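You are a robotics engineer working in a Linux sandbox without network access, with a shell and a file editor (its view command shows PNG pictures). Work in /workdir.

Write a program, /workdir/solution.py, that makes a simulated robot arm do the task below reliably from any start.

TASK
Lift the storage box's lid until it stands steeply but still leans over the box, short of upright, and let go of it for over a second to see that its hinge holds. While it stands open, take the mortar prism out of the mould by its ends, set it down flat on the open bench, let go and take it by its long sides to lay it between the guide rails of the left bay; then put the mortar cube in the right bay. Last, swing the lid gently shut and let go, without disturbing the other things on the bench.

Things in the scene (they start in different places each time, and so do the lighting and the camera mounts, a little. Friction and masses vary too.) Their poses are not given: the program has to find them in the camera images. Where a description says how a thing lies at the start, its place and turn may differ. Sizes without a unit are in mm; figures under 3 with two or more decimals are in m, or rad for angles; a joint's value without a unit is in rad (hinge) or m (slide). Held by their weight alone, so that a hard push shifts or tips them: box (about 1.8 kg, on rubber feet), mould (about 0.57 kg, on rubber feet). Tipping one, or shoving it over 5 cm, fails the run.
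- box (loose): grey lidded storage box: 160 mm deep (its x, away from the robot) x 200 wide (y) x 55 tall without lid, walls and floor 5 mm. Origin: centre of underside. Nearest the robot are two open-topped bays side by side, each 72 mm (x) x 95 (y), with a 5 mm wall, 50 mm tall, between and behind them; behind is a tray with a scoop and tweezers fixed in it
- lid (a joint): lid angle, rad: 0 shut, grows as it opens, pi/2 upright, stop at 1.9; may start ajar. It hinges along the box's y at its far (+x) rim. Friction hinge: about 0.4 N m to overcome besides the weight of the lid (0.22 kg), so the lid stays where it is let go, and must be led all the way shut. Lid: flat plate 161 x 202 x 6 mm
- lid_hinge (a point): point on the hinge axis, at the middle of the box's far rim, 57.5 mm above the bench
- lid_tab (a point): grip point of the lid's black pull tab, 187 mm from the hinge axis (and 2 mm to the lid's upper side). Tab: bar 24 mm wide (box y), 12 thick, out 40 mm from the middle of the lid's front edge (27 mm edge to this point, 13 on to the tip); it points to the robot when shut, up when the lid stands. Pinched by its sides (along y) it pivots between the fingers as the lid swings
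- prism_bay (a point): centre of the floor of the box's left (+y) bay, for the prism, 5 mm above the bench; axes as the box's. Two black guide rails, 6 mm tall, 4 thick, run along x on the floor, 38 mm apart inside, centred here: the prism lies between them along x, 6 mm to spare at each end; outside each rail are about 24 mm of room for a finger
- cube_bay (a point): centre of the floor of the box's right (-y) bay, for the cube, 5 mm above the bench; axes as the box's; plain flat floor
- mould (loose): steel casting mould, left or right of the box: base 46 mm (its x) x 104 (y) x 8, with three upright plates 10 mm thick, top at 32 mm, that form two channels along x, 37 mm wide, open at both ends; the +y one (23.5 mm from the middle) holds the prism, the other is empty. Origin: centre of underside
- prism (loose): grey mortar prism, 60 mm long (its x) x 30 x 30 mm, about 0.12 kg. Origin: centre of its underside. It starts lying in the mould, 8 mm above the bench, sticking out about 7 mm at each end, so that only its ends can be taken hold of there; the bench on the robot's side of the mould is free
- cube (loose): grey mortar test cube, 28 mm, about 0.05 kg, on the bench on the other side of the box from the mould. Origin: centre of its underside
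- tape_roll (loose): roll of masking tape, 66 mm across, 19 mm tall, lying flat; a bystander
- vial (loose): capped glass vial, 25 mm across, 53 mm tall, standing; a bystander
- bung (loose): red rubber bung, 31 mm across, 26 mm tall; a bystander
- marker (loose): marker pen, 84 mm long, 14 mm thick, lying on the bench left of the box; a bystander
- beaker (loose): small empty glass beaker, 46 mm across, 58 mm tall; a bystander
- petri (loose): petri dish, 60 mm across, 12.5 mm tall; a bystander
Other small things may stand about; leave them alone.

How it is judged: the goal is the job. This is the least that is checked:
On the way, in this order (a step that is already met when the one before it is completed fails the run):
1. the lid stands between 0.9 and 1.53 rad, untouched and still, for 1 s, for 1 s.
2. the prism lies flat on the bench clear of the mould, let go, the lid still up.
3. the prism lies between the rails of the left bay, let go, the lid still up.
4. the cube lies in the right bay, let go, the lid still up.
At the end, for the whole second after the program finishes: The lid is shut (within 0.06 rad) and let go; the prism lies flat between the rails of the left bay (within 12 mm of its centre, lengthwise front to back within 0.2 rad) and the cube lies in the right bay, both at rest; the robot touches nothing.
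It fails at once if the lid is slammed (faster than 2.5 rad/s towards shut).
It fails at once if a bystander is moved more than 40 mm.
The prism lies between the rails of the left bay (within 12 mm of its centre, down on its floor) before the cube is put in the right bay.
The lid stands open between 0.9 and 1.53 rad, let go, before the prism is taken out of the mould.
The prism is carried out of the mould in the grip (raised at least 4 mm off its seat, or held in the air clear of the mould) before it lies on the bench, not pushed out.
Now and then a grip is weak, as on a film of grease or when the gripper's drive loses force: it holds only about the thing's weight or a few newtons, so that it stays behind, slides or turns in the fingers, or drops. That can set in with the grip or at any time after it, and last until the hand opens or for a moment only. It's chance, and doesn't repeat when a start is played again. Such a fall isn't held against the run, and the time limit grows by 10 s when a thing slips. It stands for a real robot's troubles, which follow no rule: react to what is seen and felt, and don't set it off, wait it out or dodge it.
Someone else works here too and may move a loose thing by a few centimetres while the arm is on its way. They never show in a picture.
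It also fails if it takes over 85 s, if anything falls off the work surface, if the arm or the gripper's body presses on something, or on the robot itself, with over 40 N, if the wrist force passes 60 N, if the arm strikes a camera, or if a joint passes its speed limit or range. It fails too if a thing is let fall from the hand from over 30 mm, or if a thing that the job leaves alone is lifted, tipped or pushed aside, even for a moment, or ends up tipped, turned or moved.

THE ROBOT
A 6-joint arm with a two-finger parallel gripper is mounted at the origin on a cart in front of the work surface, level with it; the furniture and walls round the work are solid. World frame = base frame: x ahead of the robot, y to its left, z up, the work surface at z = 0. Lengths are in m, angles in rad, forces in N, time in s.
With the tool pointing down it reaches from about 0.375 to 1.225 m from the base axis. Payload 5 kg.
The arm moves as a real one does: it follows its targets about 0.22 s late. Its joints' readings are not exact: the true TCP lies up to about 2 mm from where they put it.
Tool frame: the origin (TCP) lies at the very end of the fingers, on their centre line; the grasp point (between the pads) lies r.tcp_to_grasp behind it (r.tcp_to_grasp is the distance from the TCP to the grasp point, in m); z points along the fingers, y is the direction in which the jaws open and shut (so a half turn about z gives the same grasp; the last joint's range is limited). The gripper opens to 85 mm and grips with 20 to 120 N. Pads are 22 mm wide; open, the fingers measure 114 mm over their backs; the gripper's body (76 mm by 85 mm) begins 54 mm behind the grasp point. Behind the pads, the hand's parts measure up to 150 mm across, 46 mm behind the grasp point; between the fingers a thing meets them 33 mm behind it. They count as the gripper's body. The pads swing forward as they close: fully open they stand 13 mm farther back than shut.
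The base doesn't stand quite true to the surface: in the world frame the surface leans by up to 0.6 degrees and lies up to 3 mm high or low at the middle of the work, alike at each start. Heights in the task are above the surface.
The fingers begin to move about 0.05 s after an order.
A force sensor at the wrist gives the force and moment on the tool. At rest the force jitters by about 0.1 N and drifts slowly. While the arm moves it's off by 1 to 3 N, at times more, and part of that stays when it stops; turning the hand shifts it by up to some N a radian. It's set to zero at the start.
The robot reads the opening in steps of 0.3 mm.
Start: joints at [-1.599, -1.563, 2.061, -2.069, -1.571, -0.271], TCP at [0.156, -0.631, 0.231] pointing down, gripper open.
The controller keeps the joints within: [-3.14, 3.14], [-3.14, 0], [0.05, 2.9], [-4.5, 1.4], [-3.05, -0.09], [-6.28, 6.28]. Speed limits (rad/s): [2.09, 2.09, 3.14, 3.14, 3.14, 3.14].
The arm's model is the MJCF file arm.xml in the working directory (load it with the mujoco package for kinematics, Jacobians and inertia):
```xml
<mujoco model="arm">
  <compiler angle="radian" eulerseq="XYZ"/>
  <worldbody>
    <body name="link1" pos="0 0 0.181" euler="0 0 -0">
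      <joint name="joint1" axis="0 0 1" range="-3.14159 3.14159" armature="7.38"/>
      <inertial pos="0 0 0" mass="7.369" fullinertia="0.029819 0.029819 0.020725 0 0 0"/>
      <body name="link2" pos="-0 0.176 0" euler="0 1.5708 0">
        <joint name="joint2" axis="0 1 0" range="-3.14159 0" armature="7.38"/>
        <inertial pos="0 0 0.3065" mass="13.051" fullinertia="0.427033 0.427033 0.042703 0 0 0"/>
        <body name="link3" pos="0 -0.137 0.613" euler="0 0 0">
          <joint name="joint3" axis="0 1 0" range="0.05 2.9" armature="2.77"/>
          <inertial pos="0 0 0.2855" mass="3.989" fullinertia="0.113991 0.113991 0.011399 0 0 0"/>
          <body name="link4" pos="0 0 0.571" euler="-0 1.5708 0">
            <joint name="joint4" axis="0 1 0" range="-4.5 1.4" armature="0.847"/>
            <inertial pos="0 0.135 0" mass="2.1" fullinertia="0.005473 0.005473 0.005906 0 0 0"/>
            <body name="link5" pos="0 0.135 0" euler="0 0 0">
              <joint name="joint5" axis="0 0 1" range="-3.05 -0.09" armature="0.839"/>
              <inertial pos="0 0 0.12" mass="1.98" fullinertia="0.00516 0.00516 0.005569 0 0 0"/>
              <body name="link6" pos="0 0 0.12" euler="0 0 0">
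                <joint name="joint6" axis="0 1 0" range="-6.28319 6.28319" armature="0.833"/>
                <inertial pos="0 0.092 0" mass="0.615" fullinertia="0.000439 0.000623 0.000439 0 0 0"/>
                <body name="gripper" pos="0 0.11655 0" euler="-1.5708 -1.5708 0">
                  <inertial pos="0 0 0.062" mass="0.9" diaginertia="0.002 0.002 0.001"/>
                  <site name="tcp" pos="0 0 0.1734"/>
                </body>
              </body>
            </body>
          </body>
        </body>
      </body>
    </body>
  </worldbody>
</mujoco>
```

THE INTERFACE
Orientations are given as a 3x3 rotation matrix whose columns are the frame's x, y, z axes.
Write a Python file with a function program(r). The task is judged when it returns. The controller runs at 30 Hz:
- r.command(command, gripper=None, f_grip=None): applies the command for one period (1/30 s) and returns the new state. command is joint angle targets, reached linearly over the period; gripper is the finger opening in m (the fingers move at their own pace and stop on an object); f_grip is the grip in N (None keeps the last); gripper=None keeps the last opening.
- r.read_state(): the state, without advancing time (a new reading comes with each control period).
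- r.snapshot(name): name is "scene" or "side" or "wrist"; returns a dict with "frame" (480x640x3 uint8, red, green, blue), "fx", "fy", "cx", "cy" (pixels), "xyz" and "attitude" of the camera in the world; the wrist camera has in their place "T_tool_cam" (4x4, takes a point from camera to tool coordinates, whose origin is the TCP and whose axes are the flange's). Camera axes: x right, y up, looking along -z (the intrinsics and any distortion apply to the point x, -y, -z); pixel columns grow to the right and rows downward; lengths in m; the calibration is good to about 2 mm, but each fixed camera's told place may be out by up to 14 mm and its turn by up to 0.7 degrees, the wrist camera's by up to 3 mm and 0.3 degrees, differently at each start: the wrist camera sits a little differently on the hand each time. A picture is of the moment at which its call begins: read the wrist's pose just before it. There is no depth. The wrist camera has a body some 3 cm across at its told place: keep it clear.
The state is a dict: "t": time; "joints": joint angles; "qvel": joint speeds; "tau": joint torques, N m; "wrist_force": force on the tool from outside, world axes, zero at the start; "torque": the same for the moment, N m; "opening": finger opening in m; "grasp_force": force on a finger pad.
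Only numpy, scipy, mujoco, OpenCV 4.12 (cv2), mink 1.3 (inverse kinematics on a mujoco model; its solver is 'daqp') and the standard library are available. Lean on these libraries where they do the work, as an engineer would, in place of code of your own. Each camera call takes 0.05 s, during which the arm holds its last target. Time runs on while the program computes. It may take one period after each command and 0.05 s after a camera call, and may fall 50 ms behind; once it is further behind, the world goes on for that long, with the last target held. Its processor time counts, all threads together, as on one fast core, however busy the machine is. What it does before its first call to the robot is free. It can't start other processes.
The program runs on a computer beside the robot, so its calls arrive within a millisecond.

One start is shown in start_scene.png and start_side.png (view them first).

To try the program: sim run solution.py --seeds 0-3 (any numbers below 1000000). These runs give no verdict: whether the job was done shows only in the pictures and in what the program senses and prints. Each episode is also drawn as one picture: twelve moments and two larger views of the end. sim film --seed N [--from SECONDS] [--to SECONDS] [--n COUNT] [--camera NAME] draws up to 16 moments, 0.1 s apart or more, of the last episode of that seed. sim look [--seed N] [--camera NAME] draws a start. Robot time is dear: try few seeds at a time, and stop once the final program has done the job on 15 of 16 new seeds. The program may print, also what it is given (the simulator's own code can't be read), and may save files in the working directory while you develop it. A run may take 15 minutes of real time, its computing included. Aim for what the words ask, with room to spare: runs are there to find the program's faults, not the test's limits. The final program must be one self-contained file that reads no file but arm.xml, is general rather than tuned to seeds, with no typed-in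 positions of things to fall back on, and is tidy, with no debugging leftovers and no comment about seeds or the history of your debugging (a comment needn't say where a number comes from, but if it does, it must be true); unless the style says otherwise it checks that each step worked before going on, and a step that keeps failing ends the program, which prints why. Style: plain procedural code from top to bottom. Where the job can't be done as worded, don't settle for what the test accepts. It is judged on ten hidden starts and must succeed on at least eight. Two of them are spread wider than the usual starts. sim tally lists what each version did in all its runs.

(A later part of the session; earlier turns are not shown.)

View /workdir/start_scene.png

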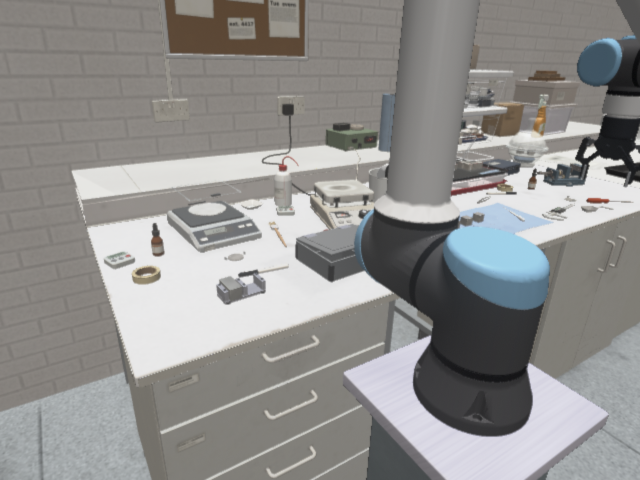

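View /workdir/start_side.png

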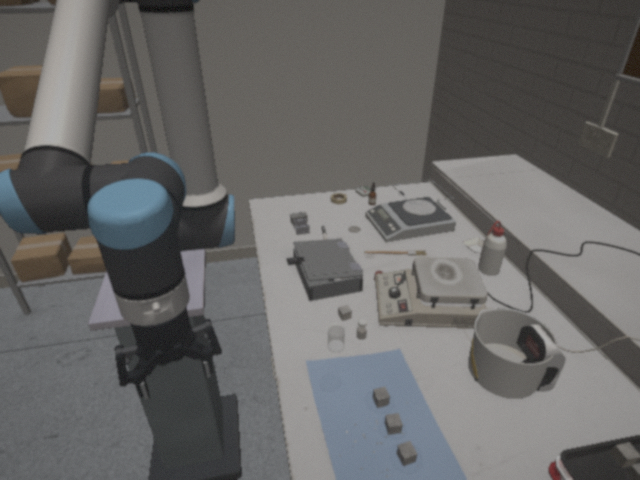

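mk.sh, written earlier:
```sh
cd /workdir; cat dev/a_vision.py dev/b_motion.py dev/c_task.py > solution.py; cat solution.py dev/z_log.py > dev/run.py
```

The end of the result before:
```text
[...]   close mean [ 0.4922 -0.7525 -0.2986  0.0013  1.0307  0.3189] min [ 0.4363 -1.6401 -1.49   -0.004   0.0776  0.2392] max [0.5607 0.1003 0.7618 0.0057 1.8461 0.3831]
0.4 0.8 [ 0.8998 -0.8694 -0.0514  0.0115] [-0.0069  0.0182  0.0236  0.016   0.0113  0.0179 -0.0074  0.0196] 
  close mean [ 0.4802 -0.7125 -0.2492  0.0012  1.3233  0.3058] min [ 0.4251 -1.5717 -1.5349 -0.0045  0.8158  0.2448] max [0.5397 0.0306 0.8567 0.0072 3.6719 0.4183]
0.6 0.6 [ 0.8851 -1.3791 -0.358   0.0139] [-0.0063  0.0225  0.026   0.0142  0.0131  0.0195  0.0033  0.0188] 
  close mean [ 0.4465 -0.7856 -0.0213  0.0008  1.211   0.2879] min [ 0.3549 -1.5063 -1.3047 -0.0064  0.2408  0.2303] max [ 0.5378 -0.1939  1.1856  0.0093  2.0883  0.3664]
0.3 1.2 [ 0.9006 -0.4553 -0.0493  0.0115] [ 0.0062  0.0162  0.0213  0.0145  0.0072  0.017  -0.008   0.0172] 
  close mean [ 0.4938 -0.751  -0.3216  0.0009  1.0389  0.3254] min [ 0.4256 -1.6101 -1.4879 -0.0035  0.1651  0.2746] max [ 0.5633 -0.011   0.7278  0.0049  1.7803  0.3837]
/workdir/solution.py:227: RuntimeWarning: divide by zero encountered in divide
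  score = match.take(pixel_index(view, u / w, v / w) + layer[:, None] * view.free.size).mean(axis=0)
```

```bash
cd /workdir; python - <<'E'
import sys;sys.path.insert(0,'dev');from ed import rep
s=open('dev/a_vision.py').read()
rep('a',s[s.index('            block(T, (-80, -75)'):s.index('            block(T, (-77, 0), (27')],'''            block(T, (-79.7, -75.3), (-99.7, 99.7), (0, 54)),
            block(T, (75.3, 79.7), (-99.7, 99.7), (0, 54)),
            block(T, (-79.7, 79.7), (-99.7, -95.3), (0, 54)),
            block(T, (-79.7, 79.7), (95.3, 99.7), (0, 54)),
            block(T, (-2.7, 1.7), (-97, 97), (2, 49)),
            block(T, (-77, 0), (-2.2, 2.2), (2, 49)),
            block(T, (-75, -3), (2.5, 95), (2, 5)),
            block(T, (-75, -3), (-95, -2.5), (2, 5)),
''')
rep('a','"""Lid and tab (a little undersize for their rounded edges), walls, dividers, rails, floor."""','"""Lid, tab, walls and dividers (a little undersize, for their rounded edges), bays, rails, floor."""')
rep('a','*prism[3:]), PRISM_SIZE / 2)]','*prism[3:]), PRISM_SIZE / 2 - 0.0003)]      # its edges are rounded')
rep('a','''        keep = np.flatnonzero(unhidden(view, points, blocks + hiding))
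''','''        near_picture = np.abs(project(view, points) - [320, 240]).max(axis=1) < 450
        keep = np.flatnonzero(near_picture & unhidden(view, points, blocks + hiding))
''')
rep('a','''        score = match.take(''','''        w = np.maximum(w, 0.01)
        score = match.take(''')
rep('b','''until something pushes back or it is well past."""''','''until something pushes back (True) or it is well past."""''')
rep('b','''            back_off(bot)
            return

''','''            back_off(bot)
            return True
    return False

''')
s=open('dev/c_task.py').read()
rep('c',s[s.index('def find_mould'):s.index('def view_box')],'''def find_mould(view, box, guess, reach, turn, step):
    """The best match for the mould with the prism in it, and its quality."""
    return locate(view, filled_mould_model, varied(guess, np.arange(-turn, turn + 0.01, 25 * step)),
                  (reach, reach), step, [0.02, 0.02, 0.002, 0.2, 0, 0], box_model(box)[:6], count=6)[0]


''')
rep('c','find_mould(view, beside','find_mould(view, box, beside');rep('c','box[0] - 0.04, box[1] + side','box[0] - 0.02, box[1] + side')
rep('c','find_mould(view, scene.mould, 0.05, 0.4','find_mould(view, scene.box, scene.mould, 0.05, 0.4')
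rep('c','find_mould(view, scene.mould, 0.05, 0.375','find_mould(view, scene.box, scene.mould, 0.05, 0.375')
s=open('dev/c_task.py').read()
rep('c',s[s.index('    for turn in (0.9, 3.1)'):s.index('    if quality < GOOD_MOULD:\n        raise')],'''    fits = [find_mould(view, box, beside(box, side), 0.18, 0.9, 0.004) for side in (1, -1)]
    if abs(fits[0][1] - fits[1][1]) < 0.15:      # no clear winner: take a closer look at each side
        fits = [find_mould(view_from_above(bot, box, beside(box, side)), box, beside(box, side), 0.18, 1.5, 0.004)
                for side in (1, -1)]
    mould, quality = max(fits, key=lambda fit: fit[1])
''')
rep('c','Find the box and the mould in one picture from high','Find the box and the mould from high')
rep('c','''let go; returns the box as it should now be."""''','''let go.

    Returns the box as it should now be, and whether the lid was felt to come down on the rim."""''')
rep('c','''        return box if found is None else found
    box = found
''','''        return box if found is None else found, False
    box, seated = found, False
''')
rep('c','            touch_down(bot, bot.hand[2] - 0.005','            seated = touch_down(bot, bot.hand[2] - 0.005')
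rep('c','''    let_go(bot, 0.050)
    return box''','''    let_go(bot, 0.050)
    return box, seated''')
rep('c','swing_lid(bot, box, LID_OPEN))','swing_lid(bot, box, LID_OPEN)[0])')
rep('c','''        box, _ = view_box(bot, swing_lid(bot, box, 0.0))
        if box[4] < 0.035:''','''        box, seated = swing_lid(bot, box, 0.0)
        box, _ = view_box(bot, box)
        if seated and box[4] < 0.05:''')
s=open('dev/c_task.py').read()
rep('c',s[s.index('            resting = place[2]'):s.index('            return pose, None if in_box')],'''            in_box = gap_to(box_model(scene.box)[2:], pose[:3]) == 0
            on_mould = gap_to(mould_model(scene.mould), pose[:3]) == 0
            resting = place[2] + in_box * brick.bay[2] + on_mould * PRISM_SEAT[2] + brick.size[2] / 2
            if pose[2] < resting + (0.005 if np.abs(pose[4:]).max() < 0.1 else 0.0):
                pose = refine(view, brick.model, np.r_[pose[:2], resting, pose[3], 0, 0],
                              [0.02, 0.02, 0, 0.2, 0, 0], fixtures(scene))[0]
''')
E
sh dev/mk.sh; cat > dev/t9.py <<'E'
import sys,pickle,glob,re;sys.path.insert(0,'.')
from solution import *
np.set_printoptions(precision=3,suppress=True,linewidth=200)
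for f in sorted(glob.glob('data/r_*.pkl')+glob.glob('data/old/*.pkl')):
    L=pickle.load(open(f,'rb'));v=make_view(*L['shots'][1][0]);b=np.array(re.search(r'\[(.*?)\]',L['txt'][1])[1].split(),float)
    print(f[-8:-4],b[:2],[(p[:2],round(float(q),2)) for p,q in(find_mould(v,b,beside(b,s),.18,.9,.004) for s in(1,-1))])
E
python dev/t9.py
cat > dev/inj.py <<'E'

# test harness only: opens the fingers for a moment during chosen carries
_t=tick;J=dict(n=0,k=0,was=False,plan=None)
def tick(bot,hand):
    if J['plan'] is None:
        g=np.random.default_rng(int(hashlib.md5(bot.mount.round(4).tobytes()).hexdigest()[:6],16)+SALT)
        J['plan']={(w,e):int(g.uniform(a,b)*30) for w,e,a,b in [PLANS[i] for i in g.choice(len(PLANS),NUM,replace=False)]}
    J['k']=J['k']+1 if bot.held_width else 0
    key=(round(bot.held_width or 0,3),bot.state['t']>30 and bot.held_width==.024)
    if J['plan'].get(key)==J['k']: J['n']=4;del J['plan'][key];L['txt'].append('%.1f INJECT %s %s'%(bot.state['t'],key,bot.hand));print('inject',key,J['k'])
    o=bot.opening
    if J['n']>0 and bot.held_width: J['n']-=1;bot.opening=bot.held_width+.004
    _t(bot,hand);bot.opening=o
E
mv data/r_* data/old; (cat dev/run.py; echo "SALT=0;NUM=2;PLANS=[(.024,False,.8,2.2),(.024,True,.8,2.5),(.06,False,.6,1.1),(.03,False,.8,1.5),(.028,False,.8,1.5)]"; cat dev/inj.py) > dev/drop.py; sim run dev/drop.py --seeds 12-17 | grep -v drawn
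```

```text
25f9 [0.576 0.068] [(array([0.699, 0.42 ]), 0.32), (array([ 0.492, -0.257]), 0.64)]
2b42 [0.523 0.092] [(array([0.5  , 0.361]), 0.58), (array([ 0.322, -0.247]), 0.26)]
34b8 [0.527 0.029] [(array([0.329, 0.167]), 0.33), (array([ 0.438, -0.218]), 0.67)]
caf6 [ 0.547 -0.01 ] [(array([0.504, 0.184]), 0.3), (array([ 0.487, -0.279]), 0.61)]
184c [0.586 0.01 ] [(array([0.635, 0.404]), 0.24), (array([ 0.511, -0.238]), 0.68)]
1dcf [0.587 0.059] [(array([0.51 , 0.327]), 0.58), (array([ 0.664, -0.219]), 0.39)]
2d95 [0.511 0.115] [(array([0.485, 0.388]), 0.49), (array([ 0.31 , -0.194]), 0.29)]
5301 [0.565 0.005] [(array([0.539, 0.306]), 0.54), (array([ 0.68, -0.22]), 0.36)]
5864 [0.535 0.06 ] [(array([0.477, 0.321]), 0.6), (array([ 0.68 , -0.216]), 0.38)]
b007 [ 0.528 -0.029] [(array([0.326, 0.159]), 0.22), (array([ 0.444, -0.263]), 0.59)]
c2e0 [0.556 0.01 ] [(array([0.481, 0.305]), 0.6), (array([ 0.686, -0.22 ]), 0.41)]
ff99 [0.534 0.052] [(array([0.518, 0.347]), 0.58), (array([ 0.686, -0.219]), 0.45)]
seed 12: ran (67.49 s, 5.09 s of it while the program computed)
  peaks (forces smoothed over 0.04 s; joint_speed as a share of its limit): {'wrist_N': 17.05, 'joint_speed': 0.69}
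  printed:
    inject (np.float64(0.06), False) 27
    Stopped: the cube could not be laid in its bay
    log d9fb grips 6 fallen 5
seed 13: ran (82.99 s, 5.54 s of it while the program computed)
  peaks (forces smoothed over 0.04 s; joint_speed as a share of its limit): {'wrist_N': 20.78, 'joint_speed': 0.69}; upsets: ['box was moved 32 mm at 5.5 s']
  printed:
    inject (np.float64(0.03), np.False_) 40
    inject (0.024, True) 51
    Done: the prism and the cube are in their bays and the lid is shut.
    log f154 grips 7 fallen 3
seed 14: ran (60.52 s, 4.4 s of it while the program computed)
  peaks (forces smoothed over 0.04 s; joint_speed as a share of its limit): {'wrist_N': 19.12, 'joint_speed': 0.69}
  printed:
    inject (np.float64(0.06), False) 27
    inject (np.float64(0.028), np.False_) 37
    Stopped: the cube could not be laid in its bay
    log a1aa grips 6 fallen 5
seed 15: ran (79.51 s, 5.03 s of it while the program computed)
  peaks (forces smoothed over 0.04 s; joint_speed as a share of its limit): {'wrist_N': 18.59, 'joint_speed': 0.69}
  printed:
    inject (np.float64(0.06), False) 32
    inject (np.float64(0.028), np.False_) 27
    Done: the prism and the cube are in their bays and the lid is shut.
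    log bb57 grips 8 fallen 3
seed 16: ran (71.93 s, 4.32 s of it while the program computed)
  peaks (forces smoothed over 0.04 s; joint_speed as a share of its limit): {'wrist_N': 23.39, 'joint_speed': 0.69}; upsets: ['box was moved 20 mm at 5.6 s']
  printed:
    inject (np.float64(0.06), False) 31
    inject (np.float64(0.028), np.False_) 33
    Done: the prism and the cube are in their bays and the lid is shut.
    log 8902 grips 7 fallen 2
seed 17: ran (82.67 s, 5.55 s of it while the program computed)
  peaks (forces smoothed over 0.04 s; joint_speed as a share of its limit): {'wrist_N': 21.22, 'joint_speed': 0.69}
  printed:
    inject (0.024, False) 40
    inject (0.024, True) 52
    Done: the prism and the cube are in their bays and the lid is shut.
    log b631 grips 8 fallen 1
6 run
```

```bash
cd /workdir; for n in d9fb a1aa; do echo == $n; cut -c1-140 data/r_$n.txt | sed -n '/stow None/,$p'; done; for n in f154 bb57 b631; do echo == $n; cut -c1-130 data/r_$n.txt | grep -v -e choose -e touch_down -e find_brick; done
```

```text
== d9fb
33.0 stow None
34.4   #12 cube_model [0.7708 0.4932 0.015  0.0158 0.     0.    ] 0.595 | 0.59 0.59 0.58 0.58 0.57 0.54 0.53 0.52 0.49
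34.4 find_brick [ 0.4678  0.4932  0.0149 -0.0627  0.      0.    ]
34.4 choose_grip [ 0.4678  0.4932  0.0127 -0.0627] 0.053 0.020
36.0   #13 cube_model [0.5096 0.4977 0.015  0.0046 0.     0.    ] 0.808 | 0.78 0.73 0.68
36.0 choose_grip [0.5096 0.4977 0.0128 0.0046] 0.053 0.020
37.1   #14 cube_model [ 0.4843  0.4963  0.015  -0.0613  0.      0.    ] 0.747 | 0.74 0.74 0.63
37.1 choose_grip [ 0.4843  0.4963  0.0128 -0.0613] 0.053 0.020
38.1   #15 cube_model [ 0.486   0.4963  0.0151 -0.0917  0.      0.    ] 0.797 | 0.72 0.72 0.71
40.4 close_hand False hand [ 0.486   0.4963  0.0128 -0.0917] op 0.0000 gf 0.0
42.9   #16 cube_model [ 0.4944  0.4959  0.0652 -0.0919 -0.0307  0.0021] 0.699 | 0.68 0.68 0.66 0.66 0.65 0.63 0.62 0.62 0.61
42.9 find_brick [ 0.4943  0.496   0.0652 -0.0951 -0.0491  0.0056]
42.9 find_again [ 0.4943  0.496   0.0652 -0.0951 -0.0491  0.0056] .
42.9 lies_in_bay False
42.9 choose_grip [ 0.4943  0.496   0.063  -0.0951] 0.053 0.020
44.5   #17 cube_model [ 0.5094  0.4993  0.0652  0.0071 -0.0491  0.0056] 0.727 | 0.70 0.70 0.62
44.5 choose_grip [0.5094 0.4993 0.0631 0.0071] 0.053 0.020
45.4   #18 cube_model [ 0.5363  0.4975  0.0654 -0.0848 -0.0491  0.0056] 0.773 | 0.73 0.70 0.68
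45.4 choose_grip [ 0.5363  0.4975  0.0632 -0.0848] 0.053 0.020
46.4   #19 cube_model [ 0.5137  0.4994  0.0654  0.0738 -0.0491  0.0056] 0.745 | 0.73 0.71 0.64
46.4 choose_grip [0.5137 0.4994 0.0632 0.0738] 0.053 0.020
47.4   #20 cube_model [ 0.5108  0.4967  0.0655  0.0041 -0.0491  0.0056] 0.804 | 0.74 0.68 0.63
49.7 close_hand False hand [0.5108 0.4967 0.0632 0.0041] op 0.0000 gf 0.0
52.1   #21 cube_model [ 0.6468  0.4989  0.0455  0.0179 -0.109   0.0156] 0.786 | 0.76 0.76 0.75 0.75 0.72 0.71 0.71 0.70 0.70
52.1 find_brick [ 0.6469  0.4989  0.0455  0.0125 -0.1191  0.0146]
52.1 find_again [ 0.6469  0.4989  0.0455  0.0125 -0.1191  0.0146] .
52.1 lies_in_bay False
52.1 choose_grip [0.6469 0.4989 0.0433 0.0125] 0.053 0.020
53.8   #22 cube_model [ 0.6193  0.4968  0.0455 -0.1619 -0.1191  0.0146] 0.758 | 0.74 0.71 0.60
53.8 choose_grip [ 0.6193  0.4968  0.0433 -0.1619] 0.053 0.020
54.9   #23 cube_model [ 0.6167  0.4996  0.0454 -0.2223 -0.1191  0.0146] 0.698 | 0.69 0.64 0.58
57.1 close_hand False hand [ 0.6167  0.4996  0.0433 -0.2223] op 0.0000 gf 0.0
59.7   #24 cube_model [ 0.6373  0.4983  0.014  -0.0095  0.0472 -0.0056] 0.793 | 0.75 0.74 0.73 0.71 0.71 0.66 0.65 0.65 0.61
59.7 find_brick [ 0.6374  0.4982  0.0139 -0.0091  0.0499 -0.0052]
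59.7 find_again [ 0.6372  0.4983  0.0149 -0.0066  0.      0.    ] .
59.7 lies_in_bay False
59.7 choose_grip [ 0.6372  0.4983  0.0128 -0.0066] 0.053 0.020
61.4   #25 cube_model [ 0.644   0.4956  0.015  -0.122   0.      0.    ] 0.750 | 0.75 0.67 0.64
61.4 choose_grip [ 0.644   0.4956  0.0128 -0.122 ] 0.053 0.020
62.3   #26 cube_model [ 0.6828  0.4972  0.0149 -0.1394  0.      0.    ] 0.792 | 0.70 0.62 0.58
62.3 choose_grip [ 0.6828  0.4972  0.0127 -0.1394] 0.053 0.020
63.3   #27 cube_model [ 0.7084  0.5003  0.0148 -0.107   0.      0.    ] 0.769 | 0.69 0.69 0.59
63.3 choose_grip [ 0.7084  0.5003  0.0126 -0.107 ] 0.053 0.020
64.3   #28 cube_model [ 0.7368  0.5001  0.0148 -0.1218  0.      0.    ] 0.746 | 0.74 0.70 0.66
65.7   #29 cube_model [ 0.7838  0.4995  0.0737 -0.0075 -0.0103  0.001 ] 0.815 | 0.75 0.74 0.72 0.71 0.69 0.66 0.66 0.66 0.65
65.7 find_brick [ 0.7836  0.4995  0.0738 -0.0097  0.0011 -0.0026]
65.7 find_again [ 0.7836  0.4995  0.0738 -0.0097  0.0011 -0.0026] .
65.7 lies_in_bay False
== a1aa
34.4 stow None
36.0   #12 cube_model [0.479  0.3961 0.0132 0.101  0.     0.    ] 0.913 | 0.90 0.52 0.50 0.38 0.32 0.31 0.31 0.20 0.19
36.0 find_brick [0.479  0.3962 0.0129 0.1042 0.     0.    ]
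36.0 choose_grip [0.479  0.3962 0.0107 0.1042] 0.053 0.020
37.6   #13 cube_model [0.4791 0.3957 0.0125 0.1095 0.     0.    ] 0.910 | 0.52 0.48 0.00
38.9 close_hand True hand [0.4791 0.3957 0.0107 0.1095] op 0.0275 gf 25.5
40.1 INJECT (np.float64(0.028), np.False_) [0.4977 0.1702 0.0814 0.09  ]
42.8   #14 cube_model [ 0.4929  0.0309  0.045   0.056  -0.1847  0.039 ] 0.873 | 0.75 0.74 0.73 0.73 0.72 0.69 0.68 0.64 0.60
42.8 find_brick [ 0.4926  0.0311  0.045   0.0334 -0.1863  0.0452]
42.8 find_again [ 0.4926  0.0311  0.045   0.0334 -0.1863  0.0452] None
42.8 lies_in_bay False
42.8 choose_grip [0.4926 0.0311 0.0428 0.0334] 0.044 0.006
44.3   #15 cube_model [ 0.4914  0.0015  0.0452  0.0722 -0.1863  0.0452] 0.752 | 0.71 0.66 0.37
46.7 close_hand False hand [0.4902 0.0301 0.0428 0.1216] op 0.0000 gf 0.0
49.2   #16 cube_model [ 0.4903  0.0004  0.0536  0.0643 -0.1625 -0.0159] 0.867 | 0.77 0.76 0.76 0.76 0.75 0.75 0.74 0.64 0.58
49.2 find_brick [ 0.5152  0.1006  0.0086  0.2738 -0.0276 -0.0909]
49.2 find_again [0.5134 0.0997 0.0136 0.2689 0.     0.    ] .
49.2 lies_in_bay False
49.2 choose_grip [0.5134 0.0997 0.0114 0.2689] 0.053 0.003
50.8   #17 cube_model [0.5128 0.1004 0.0133 0.3059 0.     0.    ] 0.875 | 0.67 0.65 0.53
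52.2 close_hand False hand [0.5128 0.1004 0.0114 0.3059] op 0.0376 gf 23.8
54.7   #18 cube_model [ 0.5125  0.1023  0.0201  0.1507 -0.039  -0.0762] 0.896 | 0.84 0.83 0.79 0.78 0.76 0.75 0.74 0.73 0.66
54.7 find_brick [ 0.5125  0.1023  0.0202  0.1478 -0.0392 -0.0841]
54.7 find_again [ 0.5125  0.1023  0.0202  0.1478 -0.0392 -0.0841] .
54.7 lies_in_bay False
54.7 choose_grip [ 0.5125  0.1023  0.018  -1.423 ] 0.053 0.006
56.7   #19 cube_model [ 0.5133  0.1069  0.0198  0.1771 -0.0392 -0.0841] 0.543 | 0.43 0.40 0.33
58.8   #20 cube_model [ 0.5143  0.104   0.012   0.1649 -0.0325 -0.0253] 0.917 | 0.82 0.79 0.76 0.76 0.76 0.66 0.66 0.62 0.61
58.8 find_brick [ 0.5143  0.104   0.0118  0.1667 -0.0331 -0.0239]
58.8 find_again [0.5136 0.1041 0.0136 0.1783 0.     0.    ] .
58.8 lies_in_bay False
== f154
0.0 connect .
3.0   #1 box_model [ 0.5291  0.0692  0.002  -0.0896  0.0377  0.    ] 0.895 | 0.89 0.55 0.31
3.0   #1 filled_mould_model [ 0.4405  0.1893  0.002  -0.141   0.      0.    ] 0.416 | 0.34 0.31 0.17 0.16 0.14
3.0   #1 filled_mould_model [ 0.4504 -0.1989  0.0016 -0.3401  0.      0.    ] 0.662 | 0.49 0.37 0.34 0.33 0.31
5.0   #2 box_model [ 0.5285  0.0687  0.0018 -0.0915  0.0245  0.    ] 0.938 | 0.94 0.94 0.93
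6.2   #3 box_model [ 0.5108  0.0413  0.0018 -0.0951  0.0245  0.    ] 0.596 | 0.42 0.31 0.29
6.2 swing_lid [ 0.5108  0.0413  0.0018 -0.0951  0.0245  0.    ] False
7.7   #4 box_model [ 0.5112  0.0417  0.0015 -0.0922  0.0243  0.    ] 0.923 | 0.92 0.92 0.92
9.0   #5 box_model [ 0.5112  0.0411  0.0015 -0.0892  0.0243  0.    ] 0.593 | 0.35 0.33 0.21
10.5 close_hand True hand [ 0.4067  0.0504  0.0525 -0.0892] op 0.0234 gf 25.6
14.7 swing_lid [ 0.5112  0.0411  0.0015 -0.0892  1.43    0.    ] False
15.5   #6 box_model [ 0.5122  0.0418 -0.0006 -0.0945  1.3733  0.    ] 0.887 | 0.85 0.84 0.84
17.1   #7 box_model [ 0.5123  0.0419 -0.0007 -0.095   1.3729  0.    ] 0.907 | 0.88 0.86 0.86
17.1 open_lid [ 0.5123  0.0419 -0.0007 -0.095   1.3729  0.    ]
18.6   #8 filled_mould_model [ 0.4495 -0.2029  0.0006 -0.3461  0.      0.    ] 0.688 | 0.45 0.40 0.37 0.30 0.23
20.2   #9 filled_mould_model [ 0.4505 -0.2039 -0.0012 -0.3415  0.      0.    ] 0.660 | 0.51 0.36 0.30 0.22 0.14
20.2   #9 prism_model [ 0.4589 -0.1796  0.0211 -0.3416  0.      0.    ] 0.982 | 0.46 0.35 0.29
21.8 close_hand True hand [ 0.4589 -0.1796  0.0157  1.2292] op 0.0595 gf 25.7
21.8 free_spot [ 0.3864 -0.1117 -0.0012] 0.444
23.4   inhand [ 0.0007  0.0002 -0.0036  0.      0.     -0.0243] 1.000
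25.4 back_off None hand [ 0.3864 -0.1117  0.0074  0.4438] op 0.0595 gf 27.1
26.4   #11 prism_model [ 0.3864 -0.1118  0.0127  2.011   0.      0.    ] 0.975 | 0.32 0.21 0.15
26.4 unmould_prism [ 0.3864 -0.1118  0.0127  2.011   0.      0.    ] .
28.4   #12 prism_model [ 0.3868 -0.1109  0.0123  2.0098  0.      0.    ] 0.990 | 0.40 0.31 0.22
29.8 close_hand True hand [ 0.3868 -0.1109  0.0094 -1.1318] op 0.0296 gf 24.3
31.1 INJECT (np.float64(0.03), np.False_) [ 0.4763  0.0911  0.081  -0.1162]
33.8   #13 prism_model [ 0.4723  0.0621  0.0185 -0.0865  0.0157  0.0117] 0.876 | 0.86 0.79 0.78 0.68 0.67 0.67 0.66 0.65 0.60
33.8 find_again [ 0.4722  0.0622  0.0193 -0.0865  0.      0.    ] None
33.8 lies_in_bay False
35.8   #14 prism_model [ 0.4654  0.0561  0.0187 -0.0946  0.      0.    ] 0.989 | 0.60 0.20 0.00
37.2   #15 prism_model [ 0.4787  0.1021  0.013   0.0752 -0.0733  0.0704] 0.826 | 0.83 0.79 0.74 0.70 0.69 0.65 0.65 0.62 0.61
37.2 find_again [ 0.469   0.0599  0.0265 -0.075   0.0985  0.0204] None
37.2 lies_in_bay False
39.2   #16 prism_model [ 0.4659  0.0278  0.0265 -0.0909  0.0985  0.0204] 0.782 | 0.56 0.50 0.38
40.0   #17 prism_model [ 0.4626  0.0537  0.0265 -0.079   0.0985  0.0204] 0.491 | 0.46 0.29 0.14
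41.4   #18 prism_model [ 0.4745  0.0592  0.0095 -0.0887  0.0107 -0.0342] 0.838 | 0.75 0.67 0.66 0.66 0.66 0.64 0.62 0.62 0.59
41.4 find_again [0.4763 0.105  0.0193 0.0548 0.     0.    ] None
41.4 lies_in_bay False
43.4   #19 prism_model [0.4754 0.0987 0.0191 0.0842 0.     0.    ] 0.840 | 0.64 0.45 0.38
44.1   #20 prism_model [0.4755 0.0987 0.0188 0.0858 0.     0.    ] 0.876 | 0.50 0.43 0.40
45.5 close_hand True hand [0.4755 0.0987 0.0158 0.0858] op 0.0320 gf 23.3
46.6   inhand [ 0.0002 -0.001   0.0027  0.     -0.0046  0.    ] 0.810
46.6   #21 box_model [ 0.5122  0.0412 -0.0007 -0.0917  1.3729  0.    ] 0.512 | 0.37 0.34 0.21
49.4 back_off None hand [ 0.4778  0.095   0.0162 -0.0933] op 0.0317 gf 23.4
51.7   #22 box_model [ 0.5123  0.0418 -0.0007 -0.0954  1.3727  0.    ] 0.905 | 0.88 0.85 0.84
51.7   #22 prism_model [ 0.4784  0.0942  0.0193 -0.1494  0.      0.    ] 0.907 | 0.85 0.52 0.45
51.7 lies_in_bay True
51.7 stow None
53.2   #23 cube_model [0.4223 0.3544 0.0131 0.1996 0.     0.    ] 0.930 | 0.61 0.54 0.52 0.50 0.47 0.45 0.43 0.40 0.33
54.8   #24 cube_model [0.4221 0.3528 0.0125 0.1569 0.     0.    ] 0.924 | 0.40 0.39 0.35
56.2 close_hand True hand [0.4221 0.3528 0.0108 0.1569] op 0.0275 gf 25.3
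58.1   inhand [ 0.0004 -0.     -0.0001  0.     -0.0302  0.    ] 0.824
58.1   #25 box_model [ 0.5122  0.0407 -0.0007 -0.0951  1.3727  0.    ] 0.448 | 0.27 0.18 0.16
60.8 back_off None hand [ 0.4683 -0.0048  0.0156 -0.0952] op 0.0275 gf 25.0
63.1   #26 box_model [ 0.5124  0.0419 -0.0007 -0.0952  1.3724  0.    ] 0.901 | 0.89 0.86 0.84
63.1   #26 cube_model [ 0.4689 -0.0031  0.0183 -0.0523  0.      0.    ] 0.908 | 0.86 0.56 0.46
63.1 lies_in_bay True
63.1 stow None
64.0   #27 box_model [ 0.5126  0.0415 -0.0007 -0.0948  1.3724  0.    ] 0.849 | 0.54 0.39 0.33
65.5 close_hand True hand [ 0.5595  0.0371  0.2276 -0.0948] op 0.0237 gf 23.1
67.2 INJECT (0.024, True) [ 0.4411  0.0483  0.1513 -0.0948]
73.2 swing_lid [ 0.5126  0.0415 -0.0007 -0.0948  0.      0.    ] False
74.5   #28 box_model [ 0.5128  0.0432  0.0013 -0.0995  0.0561  0.    ] 0.944 | 0.94 0.94 0.94
75.8   #29 box_model [ 0.5127  0.0426  0.0013 -0.0966  0.0561  0.    ] 0.572 | 0.34 0.34 0.21
77.2 close_hand True hand [ 0.4086  0.0526  0.0583 -0.0966] op 0.0234 gf 25.6
79.2 back_off None hand [ 0.4083  0.0527  0.0471 -0.0966] op 0.0234 gf 25.8
80.3 swing_lid [ 0.5127  0.0426  0.0013 -0.0966  0.      0.    ] True
81.5   #30 box_model [ 0.5127  0.0433  0.0018 -0.0995 -0.0054  0.    ] 0.952 | 0.95 0.95 0.94
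81.5 shut_lid None
== bb57
0.0 connect .
3.0   #1 box_model [ 0.5474 -0.0561  0.0032 -0.1799  0.0373  0.    ] 0.853 | 0.85 0.22 0.19
3.0   #1 filled_mould_model [ 0.4959  0.1915  0.0033 -0.1221  0.      0.    ] 0.726 | 0.47 0.45 0.37 0.34 0.28
3.0   #1 filled_mould_model [ 0.6847 -0.2316  0.0033 -0.3263  0.      0.    ] 0.371 | 0.34 0.33 0.32 0.32 0.29
5.0   #2 box_model [ 0.544  -0.0569  0.0034 -0.1792  0.0414  0.    ] 0.956 | 0.96 0.96 0.96
6.2   #3 box_model [ 0.5427 -0.0564  0.0034 -0.1781  0.0414  0.    ] 0.583 | 0.33 0.28 0.19
7.8 close_hand True hand [ 0.4396 -0.0378  0.0577 -0.1782] op 0.0234 gf 25.7
12.0 swing_lid [ 0.5427 -0.0564  0.0034 -0.1782  1.43    0.    ] False
12.6   #4 box_model [ 0.5448 -0.057   0.0001 -0.18    1.3745  0.    ] 0.821 | 0.80 0.78 0.76
14.3   #5 box_model [ 0.545  -0.0569 -0.0004 -0.1807  1.3744  0.    ] 0.820 | 0.81 0.78 0.73
14.3 open_lid [ 0.545  -0.0569 -0.0004 -0.1807  1.3744  0.    ]
15.7   #6 filled_mould_model [ 0.4944  0.1932  0.0025 -0.1173  0.      0.    ] 0.700 | 0.41 0.40 0.40 0.32 0.32
17.7   #7 filled_mould_model [ 0.4928  0.1924 -0.0003 -0.109   0.      0.    ] 0.711 | 0.41 0.35 0.15 0.13 0.09
17.7   #7 prism_model [ 0.497   0.2179  0.0225 -0.1133  0.      0.    ] 1.000 | 0.47 0.33 0.27
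19.2 close_hand True hand [ 0.497   0.2179  0.0176 -1.684 ] op 0.0595 gf 25.9
19.2 free_spot [ 0.3953  0.2158 -0.0003] -2.469
23.2   #8 filled_mould_model [ 0.4948  0.1937 -0.0001 -0.1085  0.      0.    ] 0.812 | 0.52 0.50 0.29 0.29 0.27
23.2   #8 prism_model [ 0.4971  0.2179  0.0263 -0.1118 -0.0323  0.0109] 0.963 | 0.95 0.81 0.74 0.72 0.67 0.63 0.60 0.50 0.44
23.2 find_again [ 0.4977  0.2178  0.0226 -0.1114  0.      0.    ] .
25.9   #9 filled_mould_model [ 0.4929  0.1925 -0.0002 -0.1108  0.      0.    ] 0.778 | 0.45 0.36 0.16 0.12 0.09
25.9   #9 prism_model [ 0.4959  0.218   0.0225 -0.1175  0.      0.    ] 1.000 | 0.47 0.43 0.30
27.4 close_hand True hand [ 0.4959  0.218   0.0147 -1.6883] op 0.0595 gf 25.9
27.4 free_spot [ 0.3955  0.2159 -0.0002] -2.474
28.5 INJECT (np.float64(0.06), False) [ 0.4192  0.2164  0.0509 -2.288 ]
33.0   #10 filled_mould_model [ 0.4949  0.1936 -0.0006 -0.108   0.      0.    ] 0.620 | 0.41 0.34 0.32 0.30 0.28
33.0   #10 prism_model [ 0.42    0.2124  0.0136 -0.7435 -0.0201  0.0267] 0.917 | 0.75 0.64 0.62 0.61 0.55 0.54 0.54 0.51 0.49
33.0 find_again [ 0.4195  0.2124  0.0146 -0.7398  0.      0.    ] .
35.2   #11 prism_model [ 0.4178  0.2118  0.0142 -0.7439  0.      0.    ] 0.989 | 0.33 0.31 0.27
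36.6 close_hand True hand [ 0.4178  0.2118  0.0113 -0.7439] op 0.0293 gf 24.9
36.6 free_spot [ 0.3974  0.2169 -0.0006] -0.744
37.6   inhand [ 0.0002 -0.0003 -0.0017  0.     -0.0205  0.    ] 0.990
39.7 back_off None hand [ 0.3974  0.2169  0.0115 -0.7439] op 0.0293 gf 24.7
40.7   #13 prism_model [ 0.3974  0.2168  0.0142 -0.7435  0.      0.    ] 0.989 | 0.63 0.26 0.15
40.7 unmould_prism [ 0.3974  0.2168  0.0142 -0.7435  0.      0.    ] .
41.5   #14 prism_model [ 0.3973  0.2167  0.0138 -0.7446  0.      0.    ] 0.995 | 0.34 0.31 0.20
42.8 close_hand True hand [ 0.3973  0.2167  0.0108 -0.7446] op 0.0293 gf 24.7
44.6   inhand [ 0.0002 -0.0001 -0.001   0.     -0.0225  0.    ] 1.000
44.6   #15 box_model [ 0.5437 -0.0563 -0.0004 -0.1757  1.3744  0.    ] 0.516 | 0.37 0.33 0.20
47.3 back_off None hand [ 0.5146 -0.0004  0.0173 -0.1782] op 0.0293 gf 24.7
49.6   #16 box_model [ 0.5449 -0.057  -0.0004 -0.1807  1.3747  0.    ] 0.859 | 0.82 0.80 0.78
49.6   #16 prism_model [ 0.5052 -0.0313  0.0195 -0.1717  0.      0.    ] 0.891 | 0.86 0.75 0.25
49.6 lies_in_bay True
49.6 stow None
51.1   #17 cube_model [ 0.5701 -0.233   0.013  -0.3268  0.      0.    ] 0.849 | 0.36 0.33 0.28 0.28 0.27 0.22 0.22 0.16 0.15
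52.7   #18 cube_model [ 0.5688 -0.2322  0.0119 -0.3022  0.      0.    ] 0.986 | 0.41 0.20 0.20
54.1 close_hand True hand [ 0.5688 -0.2322  0.0103  1.2686] op 0.0275 gf 25.2
54.9 INJECT (np.float64(0.028), np.False_) [ 0.55   -0.2288  0.0814  1.0284]
57.9   #19 cube_model [ 0.5682 -0.2436  0.0081 -0.9822 -0.029   0.033 ] 0.913 | 0.91 0.86 0.61 0.60 0.60 0.59 0.57 0.56 0.55
57.9 find_again [ 0.5659 -0.2433  0.0136 -1.0155  0.      0.    ] .
57.9 lies_in_bay False
59.6   #20 cube_model [ 0.5637 -0.2435  0.0129 -0.9969  0.      0.    ] 0.835 | 0.31 0.28 0.12
60.9 close_hand True hand [ 0.5637 -0.2435  0.0114  0.5739] op 0.0272 gf 25.2
62.9   inhand [-0.0002 -0.0002 -0.0003  0.     -0.0384  0.    ] 0.932
62.9   #21 box_model [ 0.5434 -0.0567 -0.0004 -0.1827  1.3747  0.    ] 0.433 | 0.28 0.19 0.18
65.5 back_off None hand [ 0.4969 -0.099   0.0168 -0.1816] op 0.0272 gf 25.0
67.8   #22 box_model [ 0.545  -0.057  -0.0004 -0.1811  1.3741  0.    ] 0.868 | 0.80 0.79 0.77
67.8   #22 cube_model [ 0.499  -0.0993  0.0186 -0.1674  0.      0.    ] 0.913 | 0.60 0.51 0.40
67.8 lies_in_bay True
67.8 stow None
68.7   #23 box_model [ 0.545  -0.0571 -0.0004 -0.1803  1.3741  0.    ] 0.821 | 0.43 0.41 0.30
70.1 close_hand True hand [ 0.5917 -0.0656  0.2279 -0.1803] op 0.0237 gf 23.3
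75.7 back_off None hand [ 0.438  -0.037   0.0392 -0.1803] op 0.0237 gf 24.3
76.8 swing_lid [ 0.545  -0.0571 -0.0004 -0.1803  0.      0.    ] True
78.0   #24 box_model [ 0.5458 -0.0571  0.0001 -0.1791  0.0129  0.    ] 0.969 | 0.97 0.96 0.96
78.0 shut_lid None
== b631
0.0 connect .
3.0   #1 box_model [ 0.5861  0.0138  0.0013 -0.0484  0.1523  0.    ] 0.830 | 0.83 0.39 0.35
3.0   #1 filled_mould_model [0.5125 0.3181 0.0015 0.0573 0.     0.    ] 0.522 | 0.48 0.46 0.33 0.27 0.22
3.0   #1 filled_mould_model [ 0.6717 -0.2167  0.0014 -0.2588  0.      0.    ] 0.413 | 0.41 0.36 0.32 0.30 0.26
5.1   #2 filled_mould_model [0.5112 0.3181 0.0011 0.0712 0.     0.    ] 0.693 | 0.21 0.19 0.17 0.17 0.16
7.2   #3 filled_mould_model [ 0.4628 -0.444   0.0014 -1.5271  0.      0.    ] 0.319 | 0.27 0.19 0.18 0.16 0.13
8.6   #4 box_model [ 0.5846  0.0126  0.0024 -0.0504  0.1358  0.    ] 0.913 | 0.88 0.82 0.82
9.9   #5 box_model [ 0.584   0.0117  0.0024 -0.0485  0.1358  0.    ] 0.656 | 0.40 0.25 0.24
11.4 close_hand True hand [ 0.4812  0.0167  0.0742 -0.0485] op 0.0234 gf 25.8
12.7 INJECT (0.024, False) [ 0.5234  0.0145  0.1655 -0.0485]
14.5 swing_lid [ 0.584   0.0117  0.0024 -0.0485  0.8609  0.    ] False
15.3   #6 box_model [ 0.5851  0.0128 -0.0012 -0.0546  0.7401  0.    ] 0.551 | 0.52 0.49 0.42
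15.3   #6 box_model [ 0.5852  0.0126 -0.0005 -0.0517  0.6457  0.    ] 0.878 | 0.79 0.71 0.62
17.2   #7 box_model [ 0.5851  0.0125 -0.0005 -0.0542  0.6457  0.    ] 0.868 | 0.53 0.51 0.28
18.7 close_hand True hand [ 0.5191  0.016   0.1581 -0.0542] op 0.0234 gf 25.6
21.9 swing_lid [ 0.5851  0.0125 -0.0005 -0.0542  1.43    0.    ] False
22.7   #8 box_model [ 0.5858  0.0138 -0.0003 -0.0603  1.3876  0.    ] 0.924 | 0.90 0.90 0.86
24.3   #9 box_model [ 0.5858  0.0139 -0.0002 -0.06    1.3874  0.    ] 0.886 | 0.86 0.85 0.84
24.3 open_lid [ 0.5858  0.0139 -0.0002 -0.06    1.3874  0.    ]
25.9   #10 filled_mould_model [0.5113 0.3185 0.0015 0.0556 0.     0.    ] 0.669 | 0.50 0.42 0.40 0.35 0.33
27.8   #11 filled_mould_model [ 0.5115  0.3162 -0.0005  0.0738  0.      0.    ] 0.763 | 0.46 0.35 0.30 0.17 0.14
27.8   #11 prism_model [0.5111 0.3428 0.0226 0.0736 0.     0.    ] 0.994 | 0.45 0.42 0.37
29.3 close_hand True hand [ 0.5111  0.3428  0.0166 -1.4972] op 0.0595 gf 26.3
29.3 free_spot [ 0.4028  0.3606 -0.0005] -1.497
30.6   inhand [ 0.0004 -0.0004 -0.0022  0.      0.     -0.0144] 1.000
32.6 back_off None hand [ 0.4028  0.3606  0.0076 -1.4972] op 0.0595 gf 27.2
33.6   #13 prism_model [0.4029 0.3609 0.014  0.074  0.     0.    ] 0.990 | 0.50 0.49 0.15
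33.6 unmould_prism [0.4029 0.3609 0.014  0.074  0.     0.    ] .
35.5   #14 prism_model [0.4024 0.3603 0.0138 0.0753 0.     0.    ] 1.000 | 0.51 0.43 0.19
36.8 close_hand True hand [0.4024 0.3603 0.0107 0.0753] op 0.0293 gf 25.8
38.7   inhand [ 0.0005  0.     -0.0021  0.     -0.0188  0.    ] 1.000
38.7   #15 box_model [ 0.5851  0.0133 -0.0002 -0.0553  1.3874  0.    ] 0.529 | 0.35 0.35 0.19
41.4 back_off None hand [ 0.5489  0.0658  0.0169 -0.0576] op 0.0293 gf 25.3
43.7   #16 box_model [ 0.5858  0.0139 -0.0001 -0.0599  1.3871  0.    ] 0.918 | 0.89 0.87 0.85
43.7   #16 prism_model [ 0.5502  0.0669  0.0198 -0.0525  0.      0.    ] 0.959 | 0.80 0.77 0.25
43.7 lies_in_bay True
43.7 stow None
45.2   #17 cube_model [ 0.4534 -0.4445  0.0139  0.023   0.      0.    ] 0.460 | 0.22 0.20 0.19 0.19 0.16 0.13 0.11 0.06 0.06
46.3   #18 cube_model [ 0.5015 -0.4386  0.0138 -0.7987  0.      0.    ] 0.234 | 0.20 0.17 0.17 0.16 0.16 0.16 0.15 0.11 0.08
47.5   #19 cube_model [ 0.3826 -0.3042  0.0135 -0.5581  0.      0.    ] 0.972 | 0.70 0.67 0.36 0.27 0.23 0.16 0.15 0.10 0.08
49.0   #20 cube_model [ 0.3808 -0.3043  0.0126 -0.5575  0.      0.    ] 0.660 | 0.39 0.36 0.33
50.4 close_hand True hand [ 0.3808 -0.3043  0.011  -0.5575] op 0.0272 gf 24.7
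53.5   #21 cube_model [ 0.3832 -0.3043  0.0079 -0.5451 -0.0367  0.0171] 0.913 | 0.66 0.63 0.63 0.62 0.58 0.57 0.54 0.42 0.41
53.5 find_again [ 0.3817 -0.3044  0.0139 -0.5234  0.      0.    ] .
53.5 lies_in_bay False
55.2   #22 cube_model [ 0.3806 -0.3038  0.0134 -0.5726  0.      0.    ] 0.680 | 0.55 0.29 0.29
56.6 close_hand True hand [ 0.3806 -0.3038  0.0117 -0.5726] op 0.0272 gf 25.0
58.4   inhand [-0.0015  0.0009  0.0037  0.     -0.0409  0.    ] 0.743
58.4   #23 box_model [ 0.5851  0.0128 -0.0001 -0.0621  1.3871  0.    ] 0.455 | 0.29 0.26 0.18
60.5 back_off None hand [ 0.545  -0.0343  0.0199 -0.061 ] op 0.0272 gf 24.6
62.8   #24 box_model [ 0.5858  0.0139 -0.0001 -0.0608  1.3865  0.    ] 0.916 | 0.90 0.88 0.87
62.8   #24 cube_model [ 0.5472 -0.0326  0.0188 -0.0355  0.      0.    ] 0.959 | 0.95 0.48 0.47
62.8 lies_in_bay True
62.8 stow None
63.7   #25 box_model [ 0.586   0.0138 -0.0001 -0.0605  1.3865  0.    ] 0.831 | 0.59 0.43 0.30
65.2 close_hand True hand [ 0.6356  0.0108  0.2286 -0.0605] op 0.0237 gf 23.2
66.9 INJECT (0.024, True) [ 0.5135  0.0181  0.1515 -0.0605]
73.0 swing_lid [ 0.586   0.0138 -0.0001 -0.0605  0.      0.    ] False
74.2   #26 box_model [ 0.5857  0.0154  0.002  -0.0643  0.0523  0.    ] 0.934 | 0.93 0.93 0.93
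75.5   #27 box_model [ 0.5854  0.0146  0.002  -0.0619  0.0523  0.    ] 0.564 | 0.33 0.31 0.20
76.9 close_hand True hand [ 0.4809  0.021   0.0583 -0.0619] op 0.0234 gf 25.7
78.9 back_off None hand [ 0.4807  0.0211  0.0477 -0.0619] op 0.0234 gf 25.6
80.0 swing_lid [ 0.5854  0.0146  0.002  -0.0619  0.      0.    ] True
81.2   #28 box_model [ 0.5858  0.0155  0.0024 -0.0644 -0.0077  0.    ] 0.944 | 0.94 0.94 0.94
81.2 shut_lid None
```

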